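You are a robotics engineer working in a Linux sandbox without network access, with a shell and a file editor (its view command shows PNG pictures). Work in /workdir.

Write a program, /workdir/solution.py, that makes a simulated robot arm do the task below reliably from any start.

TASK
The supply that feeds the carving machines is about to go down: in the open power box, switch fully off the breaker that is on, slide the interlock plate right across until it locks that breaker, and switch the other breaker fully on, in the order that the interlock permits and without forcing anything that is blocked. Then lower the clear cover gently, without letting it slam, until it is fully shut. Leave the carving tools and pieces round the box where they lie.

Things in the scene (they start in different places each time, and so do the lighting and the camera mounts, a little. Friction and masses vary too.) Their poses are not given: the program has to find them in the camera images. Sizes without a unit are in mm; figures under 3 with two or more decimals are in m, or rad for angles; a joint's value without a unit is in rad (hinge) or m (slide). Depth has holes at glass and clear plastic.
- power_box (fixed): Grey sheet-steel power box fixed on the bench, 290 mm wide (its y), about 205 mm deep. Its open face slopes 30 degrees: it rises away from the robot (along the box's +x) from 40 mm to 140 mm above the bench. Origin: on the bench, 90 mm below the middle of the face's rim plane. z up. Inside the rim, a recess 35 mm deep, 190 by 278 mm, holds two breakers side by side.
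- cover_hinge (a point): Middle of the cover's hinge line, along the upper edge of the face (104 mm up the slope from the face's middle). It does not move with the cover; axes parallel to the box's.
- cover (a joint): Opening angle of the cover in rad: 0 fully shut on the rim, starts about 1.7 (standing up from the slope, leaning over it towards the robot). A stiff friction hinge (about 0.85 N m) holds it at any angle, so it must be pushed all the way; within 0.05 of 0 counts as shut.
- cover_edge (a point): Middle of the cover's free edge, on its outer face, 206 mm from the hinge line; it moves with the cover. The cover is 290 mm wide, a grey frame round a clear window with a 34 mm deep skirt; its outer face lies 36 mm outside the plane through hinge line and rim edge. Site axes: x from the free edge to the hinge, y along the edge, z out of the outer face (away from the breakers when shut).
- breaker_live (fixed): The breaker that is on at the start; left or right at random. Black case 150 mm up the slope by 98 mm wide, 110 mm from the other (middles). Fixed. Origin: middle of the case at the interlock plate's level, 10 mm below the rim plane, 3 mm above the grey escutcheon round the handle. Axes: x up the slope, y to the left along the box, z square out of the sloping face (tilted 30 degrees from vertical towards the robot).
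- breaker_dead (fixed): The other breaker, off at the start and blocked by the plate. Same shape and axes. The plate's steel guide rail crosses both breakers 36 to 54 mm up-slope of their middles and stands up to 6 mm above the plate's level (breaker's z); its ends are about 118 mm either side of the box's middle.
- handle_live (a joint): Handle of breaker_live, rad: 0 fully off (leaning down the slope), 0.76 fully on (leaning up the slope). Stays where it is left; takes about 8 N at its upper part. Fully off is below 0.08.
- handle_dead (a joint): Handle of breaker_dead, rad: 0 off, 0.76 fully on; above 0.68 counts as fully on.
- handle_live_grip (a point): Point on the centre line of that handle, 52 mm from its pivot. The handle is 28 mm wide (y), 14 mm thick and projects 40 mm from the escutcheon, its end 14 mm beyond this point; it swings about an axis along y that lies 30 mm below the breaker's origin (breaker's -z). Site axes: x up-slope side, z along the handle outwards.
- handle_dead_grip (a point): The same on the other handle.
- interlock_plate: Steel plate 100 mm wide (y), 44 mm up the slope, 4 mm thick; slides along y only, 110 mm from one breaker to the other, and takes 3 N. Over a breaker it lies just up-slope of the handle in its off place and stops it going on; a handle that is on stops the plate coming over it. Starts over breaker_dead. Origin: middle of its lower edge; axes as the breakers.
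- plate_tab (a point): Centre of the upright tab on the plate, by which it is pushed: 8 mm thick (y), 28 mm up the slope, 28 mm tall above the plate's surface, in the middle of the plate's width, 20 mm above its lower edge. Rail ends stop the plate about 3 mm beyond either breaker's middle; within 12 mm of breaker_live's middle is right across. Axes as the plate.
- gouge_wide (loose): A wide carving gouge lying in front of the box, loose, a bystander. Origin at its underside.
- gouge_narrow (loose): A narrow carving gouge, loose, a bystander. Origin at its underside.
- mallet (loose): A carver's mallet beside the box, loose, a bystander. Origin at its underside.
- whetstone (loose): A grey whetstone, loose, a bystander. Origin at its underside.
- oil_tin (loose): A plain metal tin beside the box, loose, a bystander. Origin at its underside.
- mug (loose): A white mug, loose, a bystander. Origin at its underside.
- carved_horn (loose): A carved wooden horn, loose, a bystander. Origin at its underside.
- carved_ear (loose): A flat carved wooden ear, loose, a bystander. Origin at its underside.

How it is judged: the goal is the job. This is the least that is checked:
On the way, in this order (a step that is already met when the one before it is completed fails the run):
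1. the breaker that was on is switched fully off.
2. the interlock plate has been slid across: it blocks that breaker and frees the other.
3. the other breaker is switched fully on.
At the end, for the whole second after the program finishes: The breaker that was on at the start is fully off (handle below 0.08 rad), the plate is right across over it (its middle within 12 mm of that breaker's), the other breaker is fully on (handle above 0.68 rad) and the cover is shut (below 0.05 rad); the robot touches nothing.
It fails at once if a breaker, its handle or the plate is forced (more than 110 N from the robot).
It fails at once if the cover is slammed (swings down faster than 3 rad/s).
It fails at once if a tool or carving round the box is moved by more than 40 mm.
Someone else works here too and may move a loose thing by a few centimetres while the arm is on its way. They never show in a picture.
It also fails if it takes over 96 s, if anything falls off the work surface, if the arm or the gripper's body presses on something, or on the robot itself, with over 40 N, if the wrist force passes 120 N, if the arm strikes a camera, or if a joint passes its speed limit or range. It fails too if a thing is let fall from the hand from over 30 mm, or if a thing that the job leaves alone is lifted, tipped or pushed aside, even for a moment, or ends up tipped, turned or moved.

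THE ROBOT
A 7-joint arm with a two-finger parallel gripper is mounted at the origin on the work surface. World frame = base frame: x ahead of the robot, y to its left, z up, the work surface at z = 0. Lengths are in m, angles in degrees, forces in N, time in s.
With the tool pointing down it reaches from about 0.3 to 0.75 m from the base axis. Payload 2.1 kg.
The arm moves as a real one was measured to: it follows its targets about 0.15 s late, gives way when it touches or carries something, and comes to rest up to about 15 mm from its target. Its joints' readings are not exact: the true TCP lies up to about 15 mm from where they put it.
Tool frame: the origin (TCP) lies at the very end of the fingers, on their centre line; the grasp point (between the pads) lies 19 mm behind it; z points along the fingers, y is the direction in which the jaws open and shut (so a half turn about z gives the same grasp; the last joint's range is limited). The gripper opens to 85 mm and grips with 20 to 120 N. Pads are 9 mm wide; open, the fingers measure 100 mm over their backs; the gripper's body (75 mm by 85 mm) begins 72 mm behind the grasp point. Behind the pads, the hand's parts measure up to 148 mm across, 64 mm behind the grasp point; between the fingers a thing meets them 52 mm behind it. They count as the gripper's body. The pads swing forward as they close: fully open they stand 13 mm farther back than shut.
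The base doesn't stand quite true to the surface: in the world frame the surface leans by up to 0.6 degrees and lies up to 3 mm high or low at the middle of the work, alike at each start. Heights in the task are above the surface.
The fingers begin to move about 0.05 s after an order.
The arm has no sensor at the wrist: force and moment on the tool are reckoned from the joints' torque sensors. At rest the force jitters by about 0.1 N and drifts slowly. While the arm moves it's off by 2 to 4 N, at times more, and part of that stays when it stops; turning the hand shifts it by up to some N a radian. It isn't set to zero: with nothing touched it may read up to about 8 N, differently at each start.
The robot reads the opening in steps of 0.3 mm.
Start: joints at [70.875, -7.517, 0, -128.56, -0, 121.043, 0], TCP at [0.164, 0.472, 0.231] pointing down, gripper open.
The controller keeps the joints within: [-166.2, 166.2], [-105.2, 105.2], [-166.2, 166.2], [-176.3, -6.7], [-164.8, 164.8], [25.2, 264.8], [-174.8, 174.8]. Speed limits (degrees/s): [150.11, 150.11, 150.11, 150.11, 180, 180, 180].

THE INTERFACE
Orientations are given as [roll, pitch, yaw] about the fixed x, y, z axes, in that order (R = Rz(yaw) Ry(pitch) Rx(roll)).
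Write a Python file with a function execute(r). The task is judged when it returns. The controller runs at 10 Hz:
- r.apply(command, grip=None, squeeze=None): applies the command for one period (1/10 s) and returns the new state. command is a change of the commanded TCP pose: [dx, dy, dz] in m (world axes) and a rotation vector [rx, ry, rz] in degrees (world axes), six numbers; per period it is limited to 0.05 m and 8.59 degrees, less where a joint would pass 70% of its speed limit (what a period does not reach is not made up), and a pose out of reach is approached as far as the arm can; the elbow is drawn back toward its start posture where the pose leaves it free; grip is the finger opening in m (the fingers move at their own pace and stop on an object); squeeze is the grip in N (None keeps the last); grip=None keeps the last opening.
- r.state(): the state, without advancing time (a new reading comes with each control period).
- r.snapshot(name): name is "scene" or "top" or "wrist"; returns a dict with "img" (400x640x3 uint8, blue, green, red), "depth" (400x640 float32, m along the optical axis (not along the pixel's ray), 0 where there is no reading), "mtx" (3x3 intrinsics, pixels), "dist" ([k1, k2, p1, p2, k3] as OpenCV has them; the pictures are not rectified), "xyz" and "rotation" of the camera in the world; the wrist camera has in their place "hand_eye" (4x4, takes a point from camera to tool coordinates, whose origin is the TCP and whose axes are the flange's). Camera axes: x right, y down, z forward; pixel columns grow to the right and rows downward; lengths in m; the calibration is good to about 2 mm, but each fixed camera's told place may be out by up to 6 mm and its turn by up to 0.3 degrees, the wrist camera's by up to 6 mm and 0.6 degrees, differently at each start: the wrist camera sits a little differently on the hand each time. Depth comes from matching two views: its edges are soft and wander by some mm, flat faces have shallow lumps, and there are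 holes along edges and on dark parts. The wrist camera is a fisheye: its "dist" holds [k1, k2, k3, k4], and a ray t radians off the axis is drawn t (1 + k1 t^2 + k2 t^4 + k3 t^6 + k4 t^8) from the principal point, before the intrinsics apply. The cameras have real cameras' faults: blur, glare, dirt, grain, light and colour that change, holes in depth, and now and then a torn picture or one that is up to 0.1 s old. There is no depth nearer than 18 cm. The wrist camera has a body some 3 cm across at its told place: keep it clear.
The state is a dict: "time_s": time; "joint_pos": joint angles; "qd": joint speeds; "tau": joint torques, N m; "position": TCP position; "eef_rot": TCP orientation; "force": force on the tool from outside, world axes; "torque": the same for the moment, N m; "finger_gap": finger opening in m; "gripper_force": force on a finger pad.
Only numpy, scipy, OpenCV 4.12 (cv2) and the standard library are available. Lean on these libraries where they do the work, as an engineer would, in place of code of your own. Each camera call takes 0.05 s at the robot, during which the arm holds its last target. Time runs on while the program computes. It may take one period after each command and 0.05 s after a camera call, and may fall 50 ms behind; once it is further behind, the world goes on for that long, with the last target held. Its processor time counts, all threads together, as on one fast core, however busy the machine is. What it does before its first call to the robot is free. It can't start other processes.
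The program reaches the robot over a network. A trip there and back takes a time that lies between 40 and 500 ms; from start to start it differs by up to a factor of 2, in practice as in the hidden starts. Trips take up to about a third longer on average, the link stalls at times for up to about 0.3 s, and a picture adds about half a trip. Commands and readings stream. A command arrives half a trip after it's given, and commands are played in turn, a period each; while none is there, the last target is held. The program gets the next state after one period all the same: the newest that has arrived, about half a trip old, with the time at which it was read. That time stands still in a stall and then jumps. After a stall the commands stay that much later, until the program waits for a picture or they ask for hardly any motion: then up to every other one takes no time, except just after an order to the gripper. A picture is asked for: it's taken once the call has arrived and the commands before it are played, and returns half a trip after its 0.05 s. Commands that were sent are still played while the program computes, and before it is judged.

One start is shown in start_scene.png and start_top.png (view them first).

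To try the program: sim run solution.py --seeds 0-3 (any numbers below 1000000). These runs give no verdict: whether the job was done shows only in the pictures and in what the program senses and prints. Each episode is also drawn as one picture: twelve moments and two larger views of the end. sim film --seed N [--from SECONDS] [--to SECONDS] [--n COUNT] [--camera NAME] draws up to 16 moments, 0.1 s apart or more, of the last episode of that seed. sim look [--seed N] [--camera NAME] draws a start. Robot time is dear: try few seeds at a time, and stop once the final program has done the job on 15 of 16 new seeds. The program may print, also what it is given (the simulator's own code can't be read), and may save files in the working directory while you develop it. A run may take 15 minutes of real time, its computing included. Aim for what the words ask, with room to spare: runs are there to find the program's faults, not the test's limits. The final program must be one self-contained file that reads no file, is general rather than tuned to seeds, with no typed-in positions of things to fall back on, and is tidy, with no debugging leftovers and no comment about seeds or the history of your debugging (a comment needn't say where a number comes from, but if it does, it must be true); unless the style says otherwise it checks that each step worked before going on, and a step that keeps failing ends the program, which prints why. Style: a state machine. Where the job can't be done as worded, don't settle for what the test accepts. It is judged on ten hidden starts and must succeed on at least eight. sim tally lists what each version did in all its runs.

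```bash
cd /workdir; ls -la; sim --help; nproc; python3 -V
```

View /workdir/start_scene.png

View /workdir/start_top.png

```text
total 1124
drwxr-xr-x  3 agent agent   4096 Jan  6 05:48 .
drwxr-xr-x 23 root  root    4096 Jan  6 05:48 ..
drwxr-xr-x  2 agent agent   4096 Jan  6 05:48 pics
-rw-r--r--  1 agent agent 545632 Jan  1  1970 start_scene.png
-rw-r--r--  1 agent agent 586698 Jan  1  1970 start_top.png
usage: sim [-h] {run,look,film,tally} ...

positional arguments:
  {run,look,film,tally}

options:
  -h, --help            show this help message and exit
4
Python 3.13.15
```

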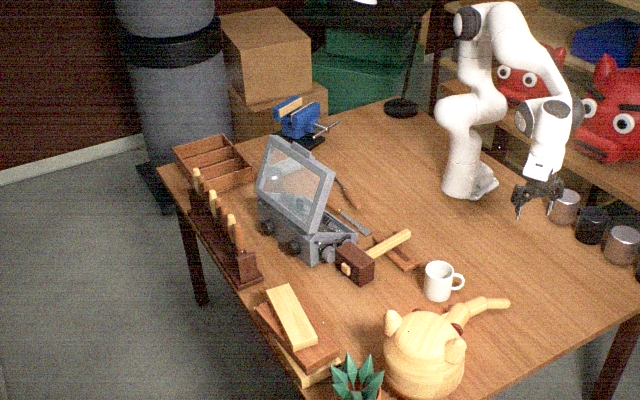

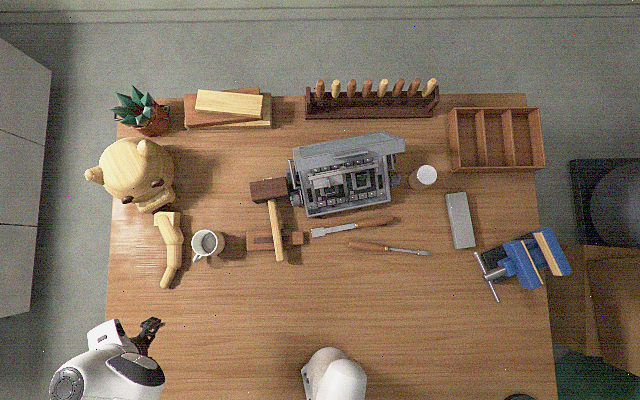

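```bash
cd /workdir; for c in run look film tally; do sim $c --help; done; ls pics; sim look --seed 1 --camera wrist; sim look --seed 1 --camera top; python3 -c "import matplotlib; print(matplotlib.__version__)"; pip list 2>/dev/null
```

```bash
cd /workdir; python3 -c "
import cv2
i=cv2.imread('start_top.png');cv2.imwrite('z.png',cv2.resize(i[115:245,270:430],None,fx=7,fy=7,interpolation=cv2.INTER_CUBIC))"
```

View /workdir/z.png

```text
usage: sim run [-h] [--seeds SEEDS] [--film] program

positional arguments:
  program

options:
  -h, --help     show this help message and exit
  --seeds SEEDS
  --film
usage: sim look [-h] [--seed SEED] [--camera CAMERA]

options:
  -h, --help       show this help message and exit
  --seed SEED
  --camera CAMERA
usage: sim film [-h] [--seed SEED] [--from START] [--to STOP] [--n N]
                [--camera CAMERA]

options:
  -h, --help       show this help message and exit
  --seed SEED
  --from START
  --to STOP
  --n N
  --camera CAMERA
usage: sim tally [-h] [program]

positional arguments:
  program

options:
  -h, --help  show this help message and exit
picture: /workdir/pics/look_1.png
picture: /workdir/pics/look_2.png
Traceback (most recent call last):
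  File "<string>", line 1, in <module>
    import matplotlib; print(matplotlib.__version__)
    ^^^^^^^^^^^^^^^^^
ModuleNotFoundError: No module named 'matplotlib'
```

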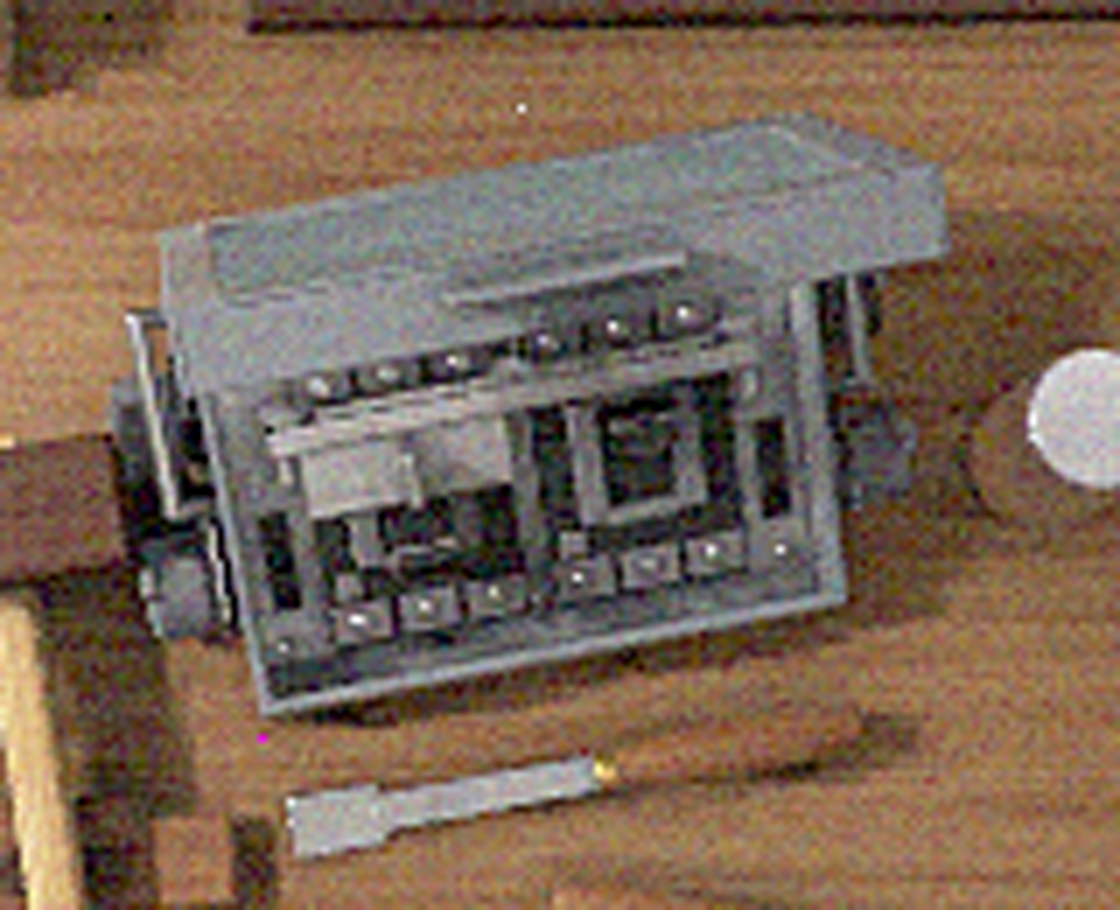

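View /workdir/pics/look_1.png

View /workdir/pics/look_2.png

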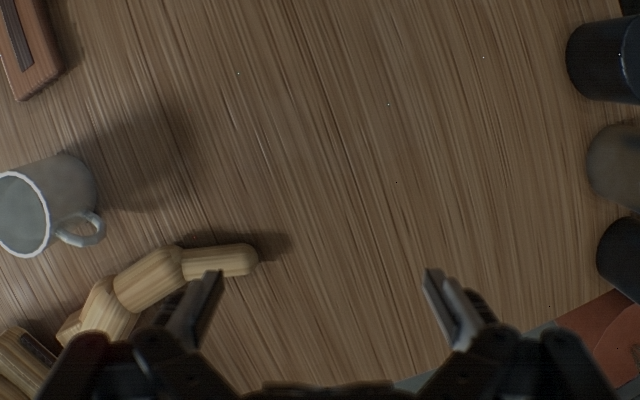

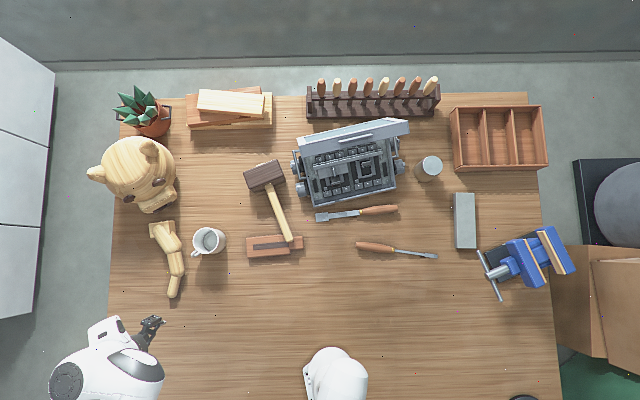

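```bash
cd /workdir; mkdir -p data; cat > collect.py <<'E'
import pickle, os, numpy as np, time
def execute(r):
    d={'state':r.state()}
    for n in ('top','scene','wrist'):
        d[n]=[r.snapshot(n) for _ in range(3)]
    print(r.state())
    for n in ('top','scene','wrist'):
        print(n,{k:np.round(v,4) for k,v in d[n][0].items() if k not in('img','depth')})
    pickle.dump(d,open('data/c_%d.pkl'%time.time_ns(),'wb'))
E
sim run collect.py --seeds 0-5 | head -120; ls data
```

```text
seed 0: ran (2.71 s)
  peaks (forces smoothed over 0.04 s; joint_speed as a share of its limit): {'wrist_N': 0.04, 'joint_speed': 0.0}
  printed:
    {'time_s': 1.375, 'joint_pos': array([ 7.08747418e+01, -7.55531036e+00, -2.13118093e-03, -1.28681992e+02,
            1.92683971e-04,  1.21044341e+02,  9.50679104e-05]), 'qd': array([ 0.10079062, -0.07085873, -0.06849674,  0.00316627, -0.09214538,
            0.11229644, -0.03804023]), 'tau': array([ 7.32196578e-01, -2.73749808e+01,  5.94916322e-01,  2.38256260e+01,
            9.29713999e-01,  2.30959885e+00, -2.62394092e-02]), 'position': array([0.1635606 , 0.47160978, 0.23067211]), 'eef_rot': array([-1.79999555e+02,  8.23403226e-02,  7.08724351e+01]), 'force': array([ 1.49805607,  0.85693991, -1.77443111]), 'torque': array([ 0.10299449, -0.31832489, -0.07073435]), 'gripper_force': 0.0, 'finger_gap': 0.08526399999999999}
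    top {'mtx': array([[366.73,   0.  , 320.78],
           [  0.  , 366.79, 191.74],
           [  0.  ,   0.  ,   1.  ]]), 'dist': array([-0.0328,  0.0366, -0.0002,  0.    , -0.0126]), 'xyz': array([0.3981, 0.0256, 1.2445]), 'rotation': array([-171.3863,   -0.3835,  -90.4201])}
    scene {'mtx': array([[600.9,   0. , 331.6],
           [  0. , 600.9, 211.7],
           [  0. ,   0. ,   1. ]]), 'dist': array([0.0297, 0.    , 0.    , 0.    , 0.    ]), 'xyz': array([1.3294, 1.3722, 1.3496]), 'rotation': array([-129.0003,   -0.1851,  149.9126])}
    wrist {'mtx': array([[419.3,   0. , 319.5],
           [  0. , 419. , 199.5],
           [  0. ,   0. ,   1. ]]), 'dist': array([-0.012,  0.   ,  0.   ,  0.   ]), 'hand_eye': array([[-5.000e-04,  9.628e-01,  2.704e-01, -7.520e-02],
           [-1.000e+00, -3.000e-04, -9.000e-04,  5.400e-03],
           [-8.000e-04, -2.704e-01,  9.628e-01, -1.726e-01],
           [ 0.000e+00,  0.000e+00,  0.000e+00,  1.000e+00]])}
seed 1: ran (2.49 s)
  peaks (forces smoothed over 0.04 s; joint_speed as a share of its limit): {'wrist_N': 0.04, 'joint_speed': 0.0}
  printed:
    {'time_s': 1.1667, 'joint_pos': array([ 7.08741333e+01, -7.55525382e+00, -1.62943666e-03, -1.28682664e+02,
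            3.06668261e-05,  1.21043953e+02, -2.09358524e-04]), 'qd': array([ 0.13817678, -0.07702731, -0.07893718, -0.02266717, -0.15033467,
            0.10826901, -0.06439614]), 'tau': array([ 3.70471314e-01, -2.67134761e+01,  2.68679921e-01,  2.42953066e+01,
            6.70830430e-01,  2.83955453e+00, -2.40620330e-02]), 'position': array([0.16355985, 0.4716025 , 0.23066564]), 'eef_rot': array([-1.79999759e+02,  8.34568503e-02,  7.08727119e+01]), 'force': array([-0.36352032, -1.96918932, -0.44419643]), 'torque': array([-0.08516923,  0.02812586, -0.07248414]), 'gripper_force': 0.0, 'finger_gap': 0.08526399999999999}
    top {'mtx': array([[366.73,   0.  , 320.78],
           [  0.  , 366.79, 191.74],
           [  0.  ,   0.  ,   1.  ]]), 'dist': array([-0.0328,  0.0366, -0.0002,  0.    , -0.0126]), 'xyz': array([0.3805, 0.0363, 1.2655]), 'rotation': array([-1.708832e+02, -5.250000e-02, -9.114300e+01])}
    scene {'mtx': array([[600.9,   0. , 331.6],
           [  0. , 600.9, 211.7],
           [  0. ,   0. ,   1. ]]), 'dist': array([0.0297, 0.    , 0.    , 0.    , 0.    ]), 'xyz': array([1.3323, 1.3506, 1.3114]), 'rotation': array([-1.288027e+02, -3.430000e-02,  1.494195e+02])}
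    wrist {'mtx': array([[419.3,   0. , 319.5],
           [  0. , 419. , 199.5],
           [  0. ,   0. ,   1. ]]), 'dist': array([-0.012,  0.   ,  0.   ,  0.   ]), 'hand_eye': array([[-5.000e-04,  9.628e-01,  2.704e-01, -7.520e-02],
           [-1.000e+00, -3.000e-04, -9.000e-04,  5.300e-03],
           [-8.000e-04, -2.704e-01,  9.628e-01, -1.726e-01],
           [ 0.000e+00,  0.000e+00,  0.000e+00,  1.000e+00]])}
seed 2: ran (2.76 s)
  peaks (forces smoothed over 0.04 s; joint_speed as a share of its limit): {'wrist_N': 0.04, 'joint_speed': 0.0}
  printed:
    {'time_s': 1.4333, 'joint_pos': array([ 7.08746336e+01, -7.55590328e+00, -2.13377009e-03, -1.28682282e+02,
            5.43945084e-04,  1.21044268e+02, -3.24168932e-04]), 'qd': array([ 0.16370564, -0.04860881, -0.01709341, -0.10018102,  0.01242754,
            0.1602149 ,  0.08109383]), 'tau': array([  0.1299496 , -27.40421343,   0.04906541,  24.30084442,
             0.57446767,   2.63824545,   0.04466127]), 'position': array([0.16355981, 0.47160848, 0.23067484]), 'eef_rot': array([-1.79999253e+02,  8.21107596e-02,  7.08725624e+01]), 'force': array([ 0.07465695, -0.06030754, -1.73334154]), 'torque': array([ 0.06014299,  0.12265759, -0.00291662]), 'gripper_force': 0.0, 'finger_gap': 0.08526399999999999}
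    top {'mtx': array([[366.73,   0.  , 320.78],
           [  0.  , 366.79, 191.74],
           [  0.  ,   0.  ,   1.  ]]), 'dist': array([-0.0328,  0.0366, -0.0002,  0.    , -0.0126]), 'xyz': array([0.3919, 0.0533, 1.2708]), 'rotation': array([-171.1697,   -1.8243,  -89.1758])}
    scene {'mtx': array([[600.9,   0. , 331.6],
           [  0. , 600.9, 211.7],
           [  0. ,   0. ,   1. ]]), 'dist': array([0.0297, 0.    , 0.    , 0.    , 0.    ]), 'xyz': array([1.3487, 1.3782, 1.3354]), 'rotation': array([-128.6021,    1.4742,  148.9931])}
    wrist {'mtx': array([[419.3,   0. , 319.5],
           [  0. , 419. , 199.5],
           [  0. ,   0. ,   1. ]]), 'dist': array([-0.012,  0.   ,  0.   ,  0.   ]), 'hand_eye': array([[-5.000e-04,  9.628e-01,  2.704e-01, -7.520e-02],
           [-1.000e+00, -3.000e-04, -9.000e-04,  5.300e-03],
           [-8.000e-04, -2.704e-01,  9.628e-01, -1.726e-01],
           [ 0.000e+00,  0.000e+00,  0.000e+00,  1.000e+00]])}
seed 3: ran (2.5 s)
  peaks (forces smoothed over 0.04 s; joint_speed as a share of its limit): {'wrist_N': 0.04, 'joint_speed': 0.0}
  printed:
    {'time_s': 1.175, 'joint_pos': array([ 7.08742422e+01, -7.55573602e+00, -2.03102152e-03, -1.28682705e+02,
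            3.26553059e-04,  1.21044194e+02,  2.29342042e-04]), 'qd': array([ 0.06935296, -0.05879532, -0.05309038, -0.0158651 , -0.09178643,
           -0.00052011, -0.10504859]), 'tau': array([  0.39166043, -25.85845119,   0.28965566,  22.60023876,
             0.74726956,   2.18252141,   0.04129664]), 'position': array([0.16356171, 0.47160376, 0.23066988]), 'eef_rot': array([-1.79999454e+02,  8.27752837e-02,  7.08718315e+01]), 'force': array([0.77035192, 0.60639774, 1.32545883]), 'torque': array([ 0.08409526, -0.07824515, -0.02071126]), 'gripper_force': 0.0, 'finger_gap': 0.08526399999999999}
    top {'mtx': array([[366.73,   0.  , 320.78],
           [  0.  , 366.79, 191.74],
           [  0.  ,   0.  ,   1.  ]]), 'dist': array([-0.0328,  0.0366, -0.0002,  0.    , -0.0126]), 'xyz': array([0.405 , 0.0365, 1.2718]), 'rotation': array([-1.728712e+02,  1.320000e-01, -8.866610e+01])}
    scene {'mtx': array([[600.9,   0. , 331.6],
           [  0. , 600.9, 211.7],
           [  0. ,   0. ,   1. ]]), 'dist': array([0.0297, 0.    , 0.    , 0.    , 0.    ]), 'xyz': array([1.348 , 1.3628, 1.3368]), 'rotation': array([-128.6819,    0.672 ,  149.5249])}
    wrist {'mtx': array([[419.3,   0. , 319.5],
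           [  0. , 419. , 199.5],
           [  0. ,   0. ,   1. ]]), 'dist': array([-0.012,  0.   ,  0.   ,  0.   ]), 'hand_eye': array([[-5.000e-04,  9.628e-01,  2.704e-01, -7.520e-02],
           [-1.000e+00, -3.000e-04, -9.000e-04,  5.300e-03],
           [-8.000e-04, -2.704e-01,  9.628e-01, -1.726e-01],
           [ 0.000e+00,  0.000e+00,  0.000e+00,  1.000e+00]])}
seed 4: ran (2.58 s)
  peaks (forces smoothed over 0.04 s; joint_speed as a share of its limit): {'wrist_N': 0.04, 'joint_speed': 0.0}
  printed:
    {'time_s': 1.2583, 'joint_pos': array([ 7.08748532e+01, -7.55570000e+00, -1.52089842e-03, -1.28682349e+02,
            1.44617792e-04,  1.21043649e+02,  3.59375076e-05]), 'qd': array([-0.03844016,  0.03718697, -0.07225026, -0.08643632, -0.0566618 ,
            0.09267972, -0.00403996]), 'tau': array([ -0.85527307, -26.88480852,  -0.92696568,  24.31734098,
             0.20477146,   2.91596398,  -0.10578426]), 'position': array([0.16355318, 0.47160645, 0.23067158]), 'eef_rot': array([-1.79999676e+02,  8.30003482e-02,  7.08732353e+01]), 'force': array([-2.64074806, -0.73250741, -0.44175856]), 'torque': array([-0.07830884,  0.40789793, -0.15436729]), 'gripper_force': 0.0, 'finger_gap': 0.08526399999999999}
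    top {'mtx': array([[366.73,   0.  , 320.78],
           [  0.  , 366.79, 191.74],
           [  0.  ,   0.  ,   1.  ]]), 'dist': array([-0.0328,  0.0366, -0.0002,  0.    , -0.0126]), 'xyz': array([0.3816, 0.0232, 1.2689]), 'rotation': array([-170.7652,    0.5071,  -89.3166])}
    scene {'mtx': array([[600.9,   0. , 331.6],
           [  0. , 600.9, 211.7],
           [  0. ,   0. ,   1. ]]), 'dist': array([0.0297, 0.    , 0.    , 0.    , 0.    ]), 'xyz': array([1.3455, 1.3879, 1.3363]), 'rotation': array([-128.2361,    0.6235,  148.7372])}
    wrist {'mtx': array([[419.3,   0. , 319.5],
           [  0. , 419. , 199.5],
           [  0. ,   0. ,   1. ]]), 'dist': array([-0.012,  0.   ,  0.   ,  0.   ]), 'hand_eye': array([[-5.000e-04,  9.628e-01,  2.704e-01, -7.520e-02],
           [-1.000e+00, -3.000e-04, -9.000e-04,  5.300e-03],
           [-8.000e-04, -2.704e-01,  9.628e-01, -1.726e-01],
           [ 0.000e+00,  0.000e+00,  0.000e+00,  1.000e+00]])}
seed 5: ran (2.73 s)
  peaks (forces smoothed over 0.04 s; joint_speed as a share of its limit): {'wrist_N': 0.04, 'joint_speed': 0.0}
  printed:
    {'time_s': 1.3917, 'joint_pos': array([ 7.08747287e+01, -7.55544888e+00, -1.66464585e-03, -1.28682698e+02,
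            1.47894960e-04,  1.21044410e+02,  2.29404586e-04]), 'qd': array([ 0.01855932, -0.05908543, -0.15423219, -0.11817646, -0.04245251,
            0.12305423,  0.06528062]), 'tau': array([ -0.10611469, -27.03863954,  -0.22092947,  24.39608562,
             0.88747055,   3.01484902,   0.28448521]), 'position': array([0.16355564, 0.47160658, 0.23066777]), 'eef_rot': array([-1.79999655e+02,  8.28388006e-02,  7.08727731e+01]), 'force': array([-0.41553276, -1.27610371, -0.53321683]), 'torque': array([-0.35250719,  0.02037653,  0.23259035]), 'gripper_force': 0.0, 'finger_gap': 0.08526399999999999}
    top {'mtx': array([[366.73,   0.  , 320.78],
           [  0.  , 366.79, 191.74],
           [  0.  ,   0.  ,   1.  ]]), 'dist': array([-0.0328,  0.0366, -0.0002,  0.    , -0.0126]), 'xyz': array([0.3905, 0.0481, 1.2565]), 'rotation': array([-171.6208,   -1.2334,  -90.9264])}
    scene {'mtx': array([[600.9,   0. , 331.6],
           [  0. , 600.9, 211.7],
           [  0. ,   0. ,   1. ]]), 'dist': array([0.0297, 0.    , 0.    , 0.    , 0.    ]), 'xyz': array([1.3358, 1.3599, 1.3356]), 'rotation': array([-128.4371,   -0.8431,  151.2463])}
    wrist {'mtx': array([[419.3,   0. , 319.5],
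           [  0. , 419. , 199.5],
           [  0. ,   0. ,   1. ]]), 'dist': array([-0.012,  0.   ,  0.   ,  0.   ]), 'hand_eye': array([[-5.000e-04,  9.628e-01,  2.704e-01, -7.520e-02],
           [-1.000e+00, -3.000e-04, -9.000e-04,  5.300e-03],
           [-8.000e-04, -2.704e-01,  9.628e-01, -1.726e-01],
           [ 0.000e+00,  0.000e+00,  0.000e+00,  1.000e+00]])}
6 run
c_1799214582737625579.pkl
c_1799214584332528470.pkl
c_1799214585240161905.pkl
c_1799214585499898655.pkl
c_1799214600065301405.pkl
c_1799214601428243448.pkl
```

```bash
cd /workdir; cat > v1.py <<'E'
import pickle,glob,cv2,numpy as np
from scipy.spatial.transform import Rotation as Ro
rows=[]
for f in sorted(glob.glob('data/c_*')):
    d=pickle.load(open(f,'rb'));s=d['top'][0]
    v,u=np.mgrid[:400,:640]
    n=cv2.undistortPoints(np.c_[u.ravel(),v.ravel()].astype(np.float32)[:,None],s['mtx'],np.array(s['dist']))[:,0]
    P=(np.c_[n,np.ones(len(n))]*s['depth'].reshape(-1,1))@Ro.from_euler('xyz',s['rotation'],degrees=True).as_matrix().T+s['xyz']
    z=P[:,2].reshape(400,640)
    c=cv2.applyColorMap(np.clip(z/0.36*255,0,255).astype(np.uint8),cv2.COLORMAP_TURBO);c[s['depth']==0]=0
    rows.append(np.vstack([cv2.resize(a[100:260,250:450],None,fx=2.5,fy=2.5,interpolation=cv2.INTER_NEAREST) for a in(s['img'],c)]))
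cv2.imwrite('z.png',np.vstack([np.hstack(rows[:3]),np.hstack(rows[3:])]))
E
python3 v1.py
```

View /workdir/z.png

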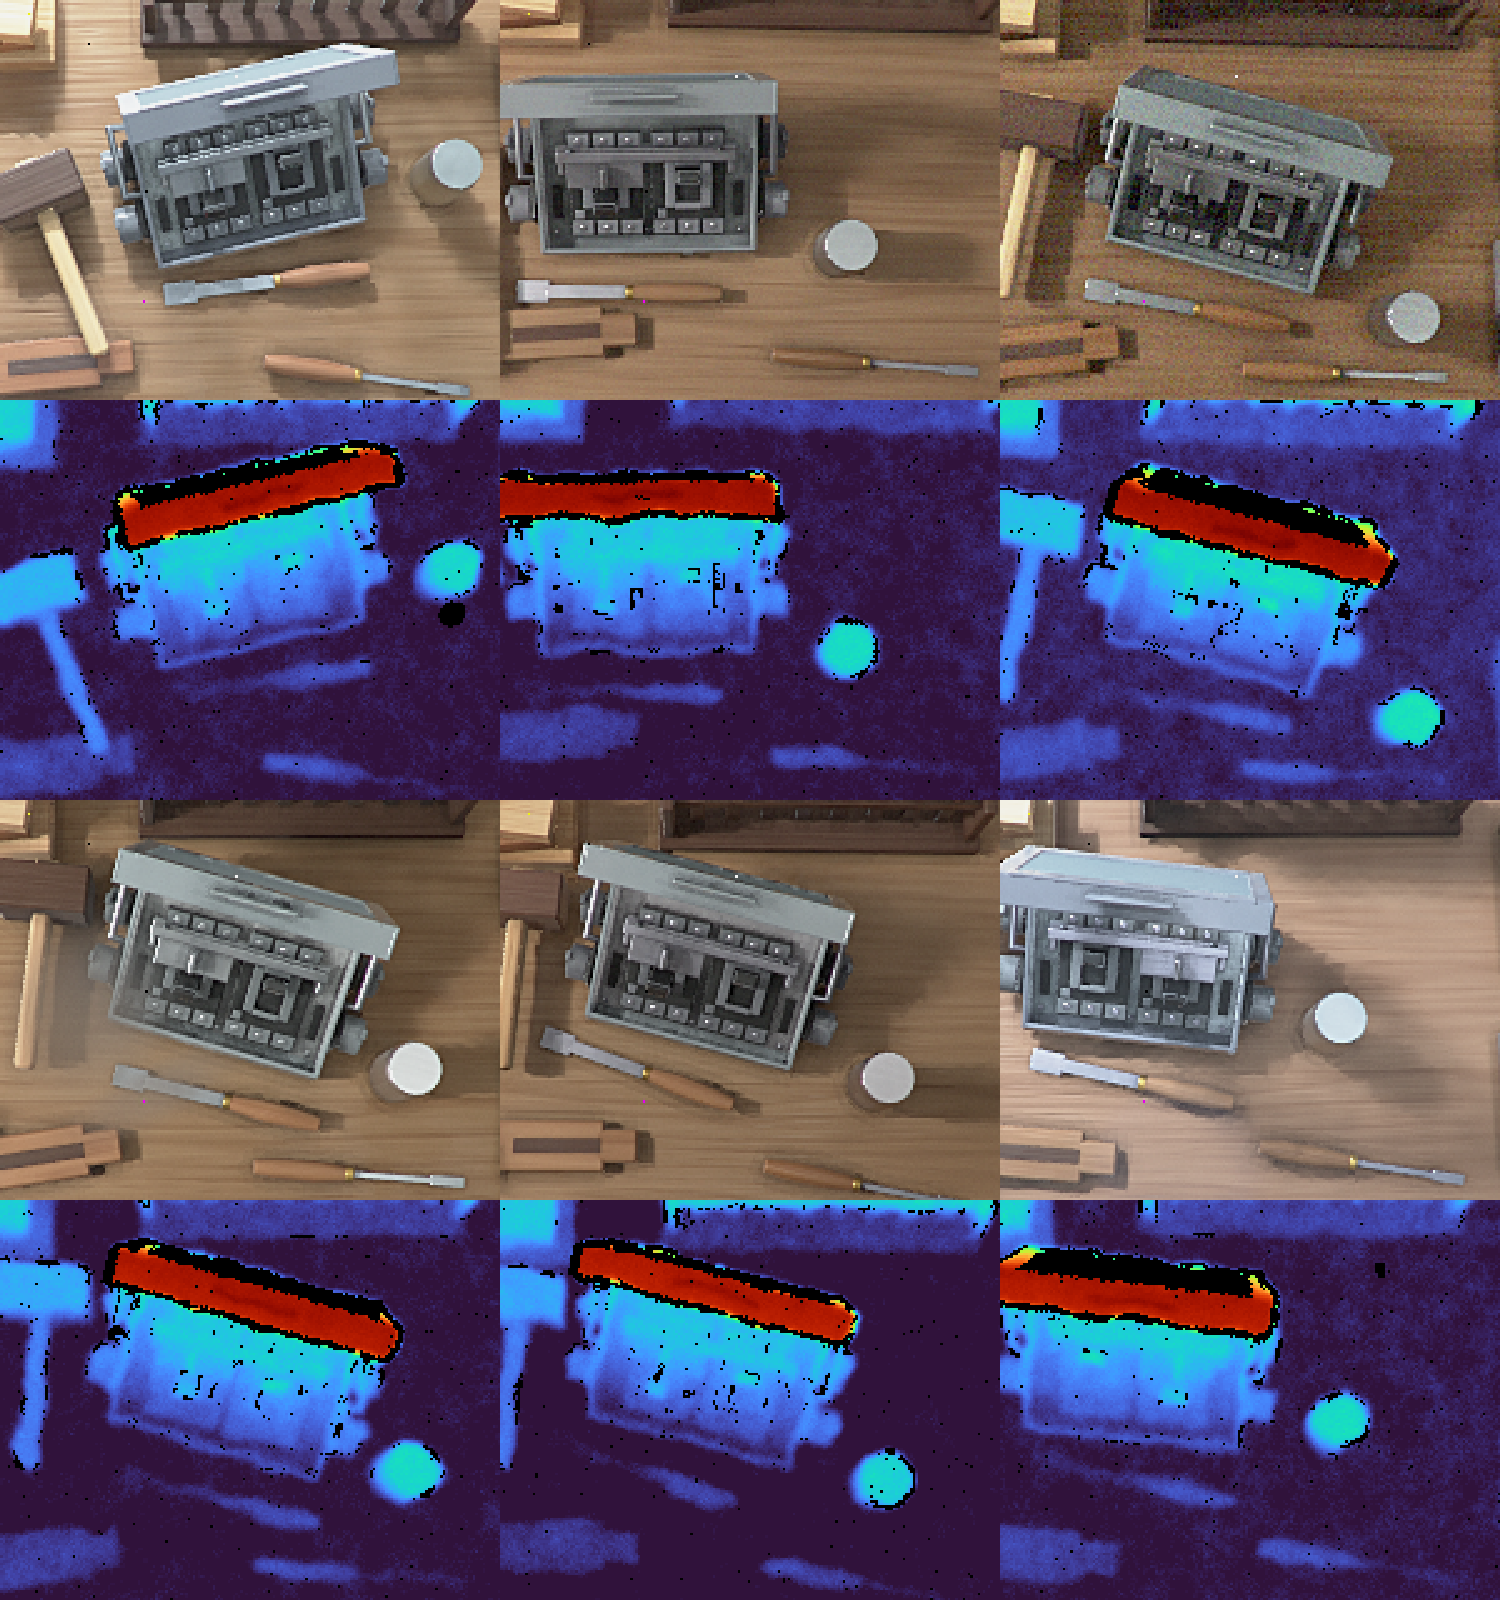

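```bash
cd /workdir; cat > collect2.py <<'E'
import pickle, numpy as np, time, cv2
from scipy.spatial.transform import Rotation as Ro
def rot(e): return Ro.from_euler('xyz',e,degrees=True)
def coarse(s):
    v,u=np.nonzero(s['depth']>0)
    n=cv2.undistortPoints(np.c_[u,v].astype(np.float32)[:,None],s['mtx'],np.array(s['dist']))[:,0]
    P=rot(s['rotation']).apply(np.c_[n,np.ones(len(n))]*s['depth'][v,u][:,None])+s['xyz']
    k=(P[:,2]>.31)&(P[:,2]<.37)&(P[:,0]>.35)&(P[:,0]<.8)&(abs(P[:,1])<.35)
    P=P[k]; c=np.median(P,0); a=np.linalg.svd(P[:,:2]-P[:,:2].mean(0),full_matrices=False)[2][0]
    a*=np.sign(a[1]); yaw=np.arctan2(-a[0],a[1]); R=Ro.from_euler('z',yaw)
    Q=R.inv().apply(P); print('coarse',c,np.degrees(yaw),np.percentile(Q,[1,50,99],axis=0))
    o=R.apply([np.median(Q[:,0])-.028,np.mean(np.percentile(Q[:,1],[2,98])),.09])
    return o,R*Ro.from_euler('y',-30,degrees=True)
def execute(r):
    d={'log':[],'views':[]}
    d['top']=r.snapshot('top'); d['w0']=r.snapshot('wrist'); o,F=coarse(d['top']); d['o']=o; d['F']=F.as_matrix()
    s=r.state(); C=[np.array(s['position']),rot(s['eef_rot'])]
    def move(p,R,T,grip,hold=10):
        p0,R0=C; w=(R*R0.inv()).as_rotvec(); N=int(T*10)
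        for i in range(1,N+hold+1):
            t=min(1,i/N); t=t*t*(3-2*t); p1=p0+(p-p0)*t; R1=Ro.from_rotvec(w*t)*R0
            s=r.apply(np.r_[p1-C[0],(R1*C[1].inv()).as_rotvec(degrees=True)],grip=grip); C[:]=p1,R1
            d['log'].append((p1,R1.as_matrix(),s))
        print(round(s['time_s'],2),np.round(F.inv().apply(s['position']-p)*1000,1),np.round((rot(s['eef_rot'])*R.inv()).as_rotvec(degrees=True),2),np.round(s['force'],1),np.round(s['joint_pos']))
    T=F*rot([180,0,0])
    for q,g,t in (([.01,0,.13],.085,3.5),([.02,0,.08],.085,1),([.02,0,.08],0,.5),([.04,.055,.055],0,1),([-.04,.055,.055],0,2),([.018,.055,.055],0,1),([.018,-.055,.055],0,3)):
        move(o+F.apply(q),T,t,g)
        w=r.snapshot('wrist'); d['views'].append((w,r.state()))
    d['scene']=r.snapshot('scene')
    pickle.dump(d,open('data/w_%d.pkl'%time.time_ns(),'wb'))
E
sim run collect2.py --seeds 4-6
```

```text
seed 4: ran (22.02 s)
  peaks (forces smoothed over 0.04 s; joint_speed as a share of its limit): {'wrist_N': 0.56, 'joint_speed': 0.19}
  printed:
    coarse [ 0.6811808  -0.00538295  0.33495647] -14.721061660272584 [[0.64727447 0.027709   0.3131236 ]
     [0.66021481 0.16780612 0.33495647]
     [0.67975031 0.31470662 0.34882787]]
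    4.75 [-7.3 -2.3  1.9] [-0.3   1.34  0.07] [-1.7  2.7 -1.1] [   9.   -4.   -7. -140.  -29.  161.   42.]
    7.09 [-7.  -2.3  1.8] [-0.41  1.35 -0.08] [-1.7  1.4 -0.1] [   5.    5.   -5. -135.  -32.  166.   45.]
    8.73 [-7.  -2.3  1.8] [-0.41  1.35 -0.08] [-1.3  1.6 -0.7] [   5.    5.   -5. -135.  -32.  166.   45.]
    10.88 [-3.2  1.   1.5] [ 0.45 -0.19  0.78] [-2.9  3.  -0.9] [  10.   13.   -6. -126.  -33.  166.   49.]
    14.04 [-1.  -1.5 -6.3] [-0.91  1.   -0.2 ] [-0.9  3.9 -0.3] [  20.   11.  -14. -135.  -50.  169.   68.]
    16.21 [-2.3 -0.   2.3] [ 0.27 -0.65 -0.14] [-2.2  2.7 -0.7] [  16.   12.  -11. -130.  -38.  168.   56.]
    20.4 [-1.3 -1.8 -6.1] [-0.81  0.98 -0.78] [-1.3  4.1 -1.1] [   6.    9.  -12. -136.  -30.  172.   39.]
seed 5: ran (22.18 s)
  peaks (forces smoothed over 0.04 s; joint_speed as a share of its limit): {'wrist_N': 1.25, 'joint_speed': 0.18}
  printed:
    coarse [0.66290483 0.07220189 0.33673648] -7.911705028248298 [[0.63279362 0.02075556 0.31379311]
     [0.64679964 0.16237594 0.33673648]
     [0.66916043 0.30657224 0.34949815]]
    4.97 [-6.9 -2.6  1.9] [-0.54  1.23  0.09] [ 0.8 -2.5  0.6] [  13.   -7.   -5. -143.  -30.  162.   42.]
    7.18 [-6.7 -2.5  1.7] [-0.6   1.26 -0.1 ] [ 0.9 -1.8 -0.1] [  10.    3.   -3. -138.  -34.  166.   46.]
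    8.83 [-6.7 -2.5  1.7] [-0.6   1.26 -0.1 ] [ 0.8 -1.7 -0.1] [  10.    3.   -3. -138.  -34.  166.   46.]
    11.04 [-3.2  1.   1.4] [ 0.53 -0.07  0.73] [ 0.9 -1.9 -0. ] [  15.   11.   -4. -129.  -35.  166.   51.]
    14.23 [-0.9 -1.6 -6.4] [-1.04  0.87 -0.21] [ 1.2 -3.  -1. ] [  23.    9.  -11. -137.  -54.  169.   71.]
    16.38 [-2.3  0.2  2.3] [ 0.42 -0.6  -0.12] [-0.  -2.3 -0.4] [  20.   10.   -9. -132.  -41.  168.   58.]
    20.58 [-1.4 -1.4 -6.2] [-0.87  0.9  -0.76] [ 2.1 -2.1  1.1] [  11.    7.  -11. -138.  -33.  173.   40.]
seed 6: ran (22.4 s)
  peaks (forces smoothed over 0.04 s; joint_speed as a share of its limit): {'wrist_N': 1.79, 'joint_speed': 0.21}
  printed:
    coarse [ 0.65690614 -0.03662368  0.33953355] -4.308445601449588 [[ 0.64448301 -0.12983268  0.31603684]
     [ 0.65773363  0.01313476  0.33953355]
     [ 0.67970811  0.15527865  0.35353069]]
    4.77 [-6.7  0.6  2.2] [-0.03  1.1  -0.36] [ 0.5 -2.1  1.3] [  11.  -10.  -15. -148.  -12.  167.   11.]
    7.09 [-7.3  0.5  1.5] [-0.02  1.21 -0.42] [ 0.3 -0.5  1.2] [   4.    1.   -8. -143.   -5.  173.    6.]
    8.72 [-7.3  0.5  1.5] [ 0.01  1.21 -0.43] [ 0.5 -0.6  1.5] [   2.    1.   -5. -143.   -5.  173.    6.]
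    10.88 [-5.5 -0.3  2. ] [0.03 0.67 0.29] [ 0.2 -0.1  2.6] [   5.    7.   -4. -137.  -15.  173.   20.]
    14.12 [-1.9 -2.4 -6.6] [-0.91  1.03 -0.07] [ 1.6 -2.   1.2] [  16.    6.  -19. -146.  -43.  180.   45.]
    16.38 [-2.4  1.1  2.4] [ 0.2  -0.58 -0.23] [ 1.3 -0.7  1.2] [   9.    6.   -9. -140.  -22.  177.   27.]
    20.73 [-3.   0.7 -0.6] [-0.1   0.29 -0.34] [1.1 0.2 2.8] [ -13.    6.    6. -141.   10.  177.  -13.]
seed 4 drawn, picture: /workdir/pics/film_9_4.png
seed 5 drawn, picture: /workdir/pics/film_9_5.png
seed 6 drawn, picture: /workdir/pics/film_9_6.png
3 run
```

```bash
cd /workdir; cat > v2.py <<'E'
import pickle,glob,cv2,numpy as np
rows=[]
for f in sorted(glob.glob('data/w_*')):
    d=pickle.load(open(f,'rb'))
    w=d['views'][1][0]
    c=cv2.applyColorMap(np.clip((w['depth']-.17)/0.2*255,0,255).astype(np.uint8),cv2.COLORMAP_TURBO);c[w['depth']==0]=0
    rows.append(np.hstack([w['img'],c,d['views'][2][0]['img']]))
cv2.imwrite('z.png',np.vstack(rows))
E
python3 v2.py
```

View /workdir/z.png

View /workdir/pics/film_9_4.png

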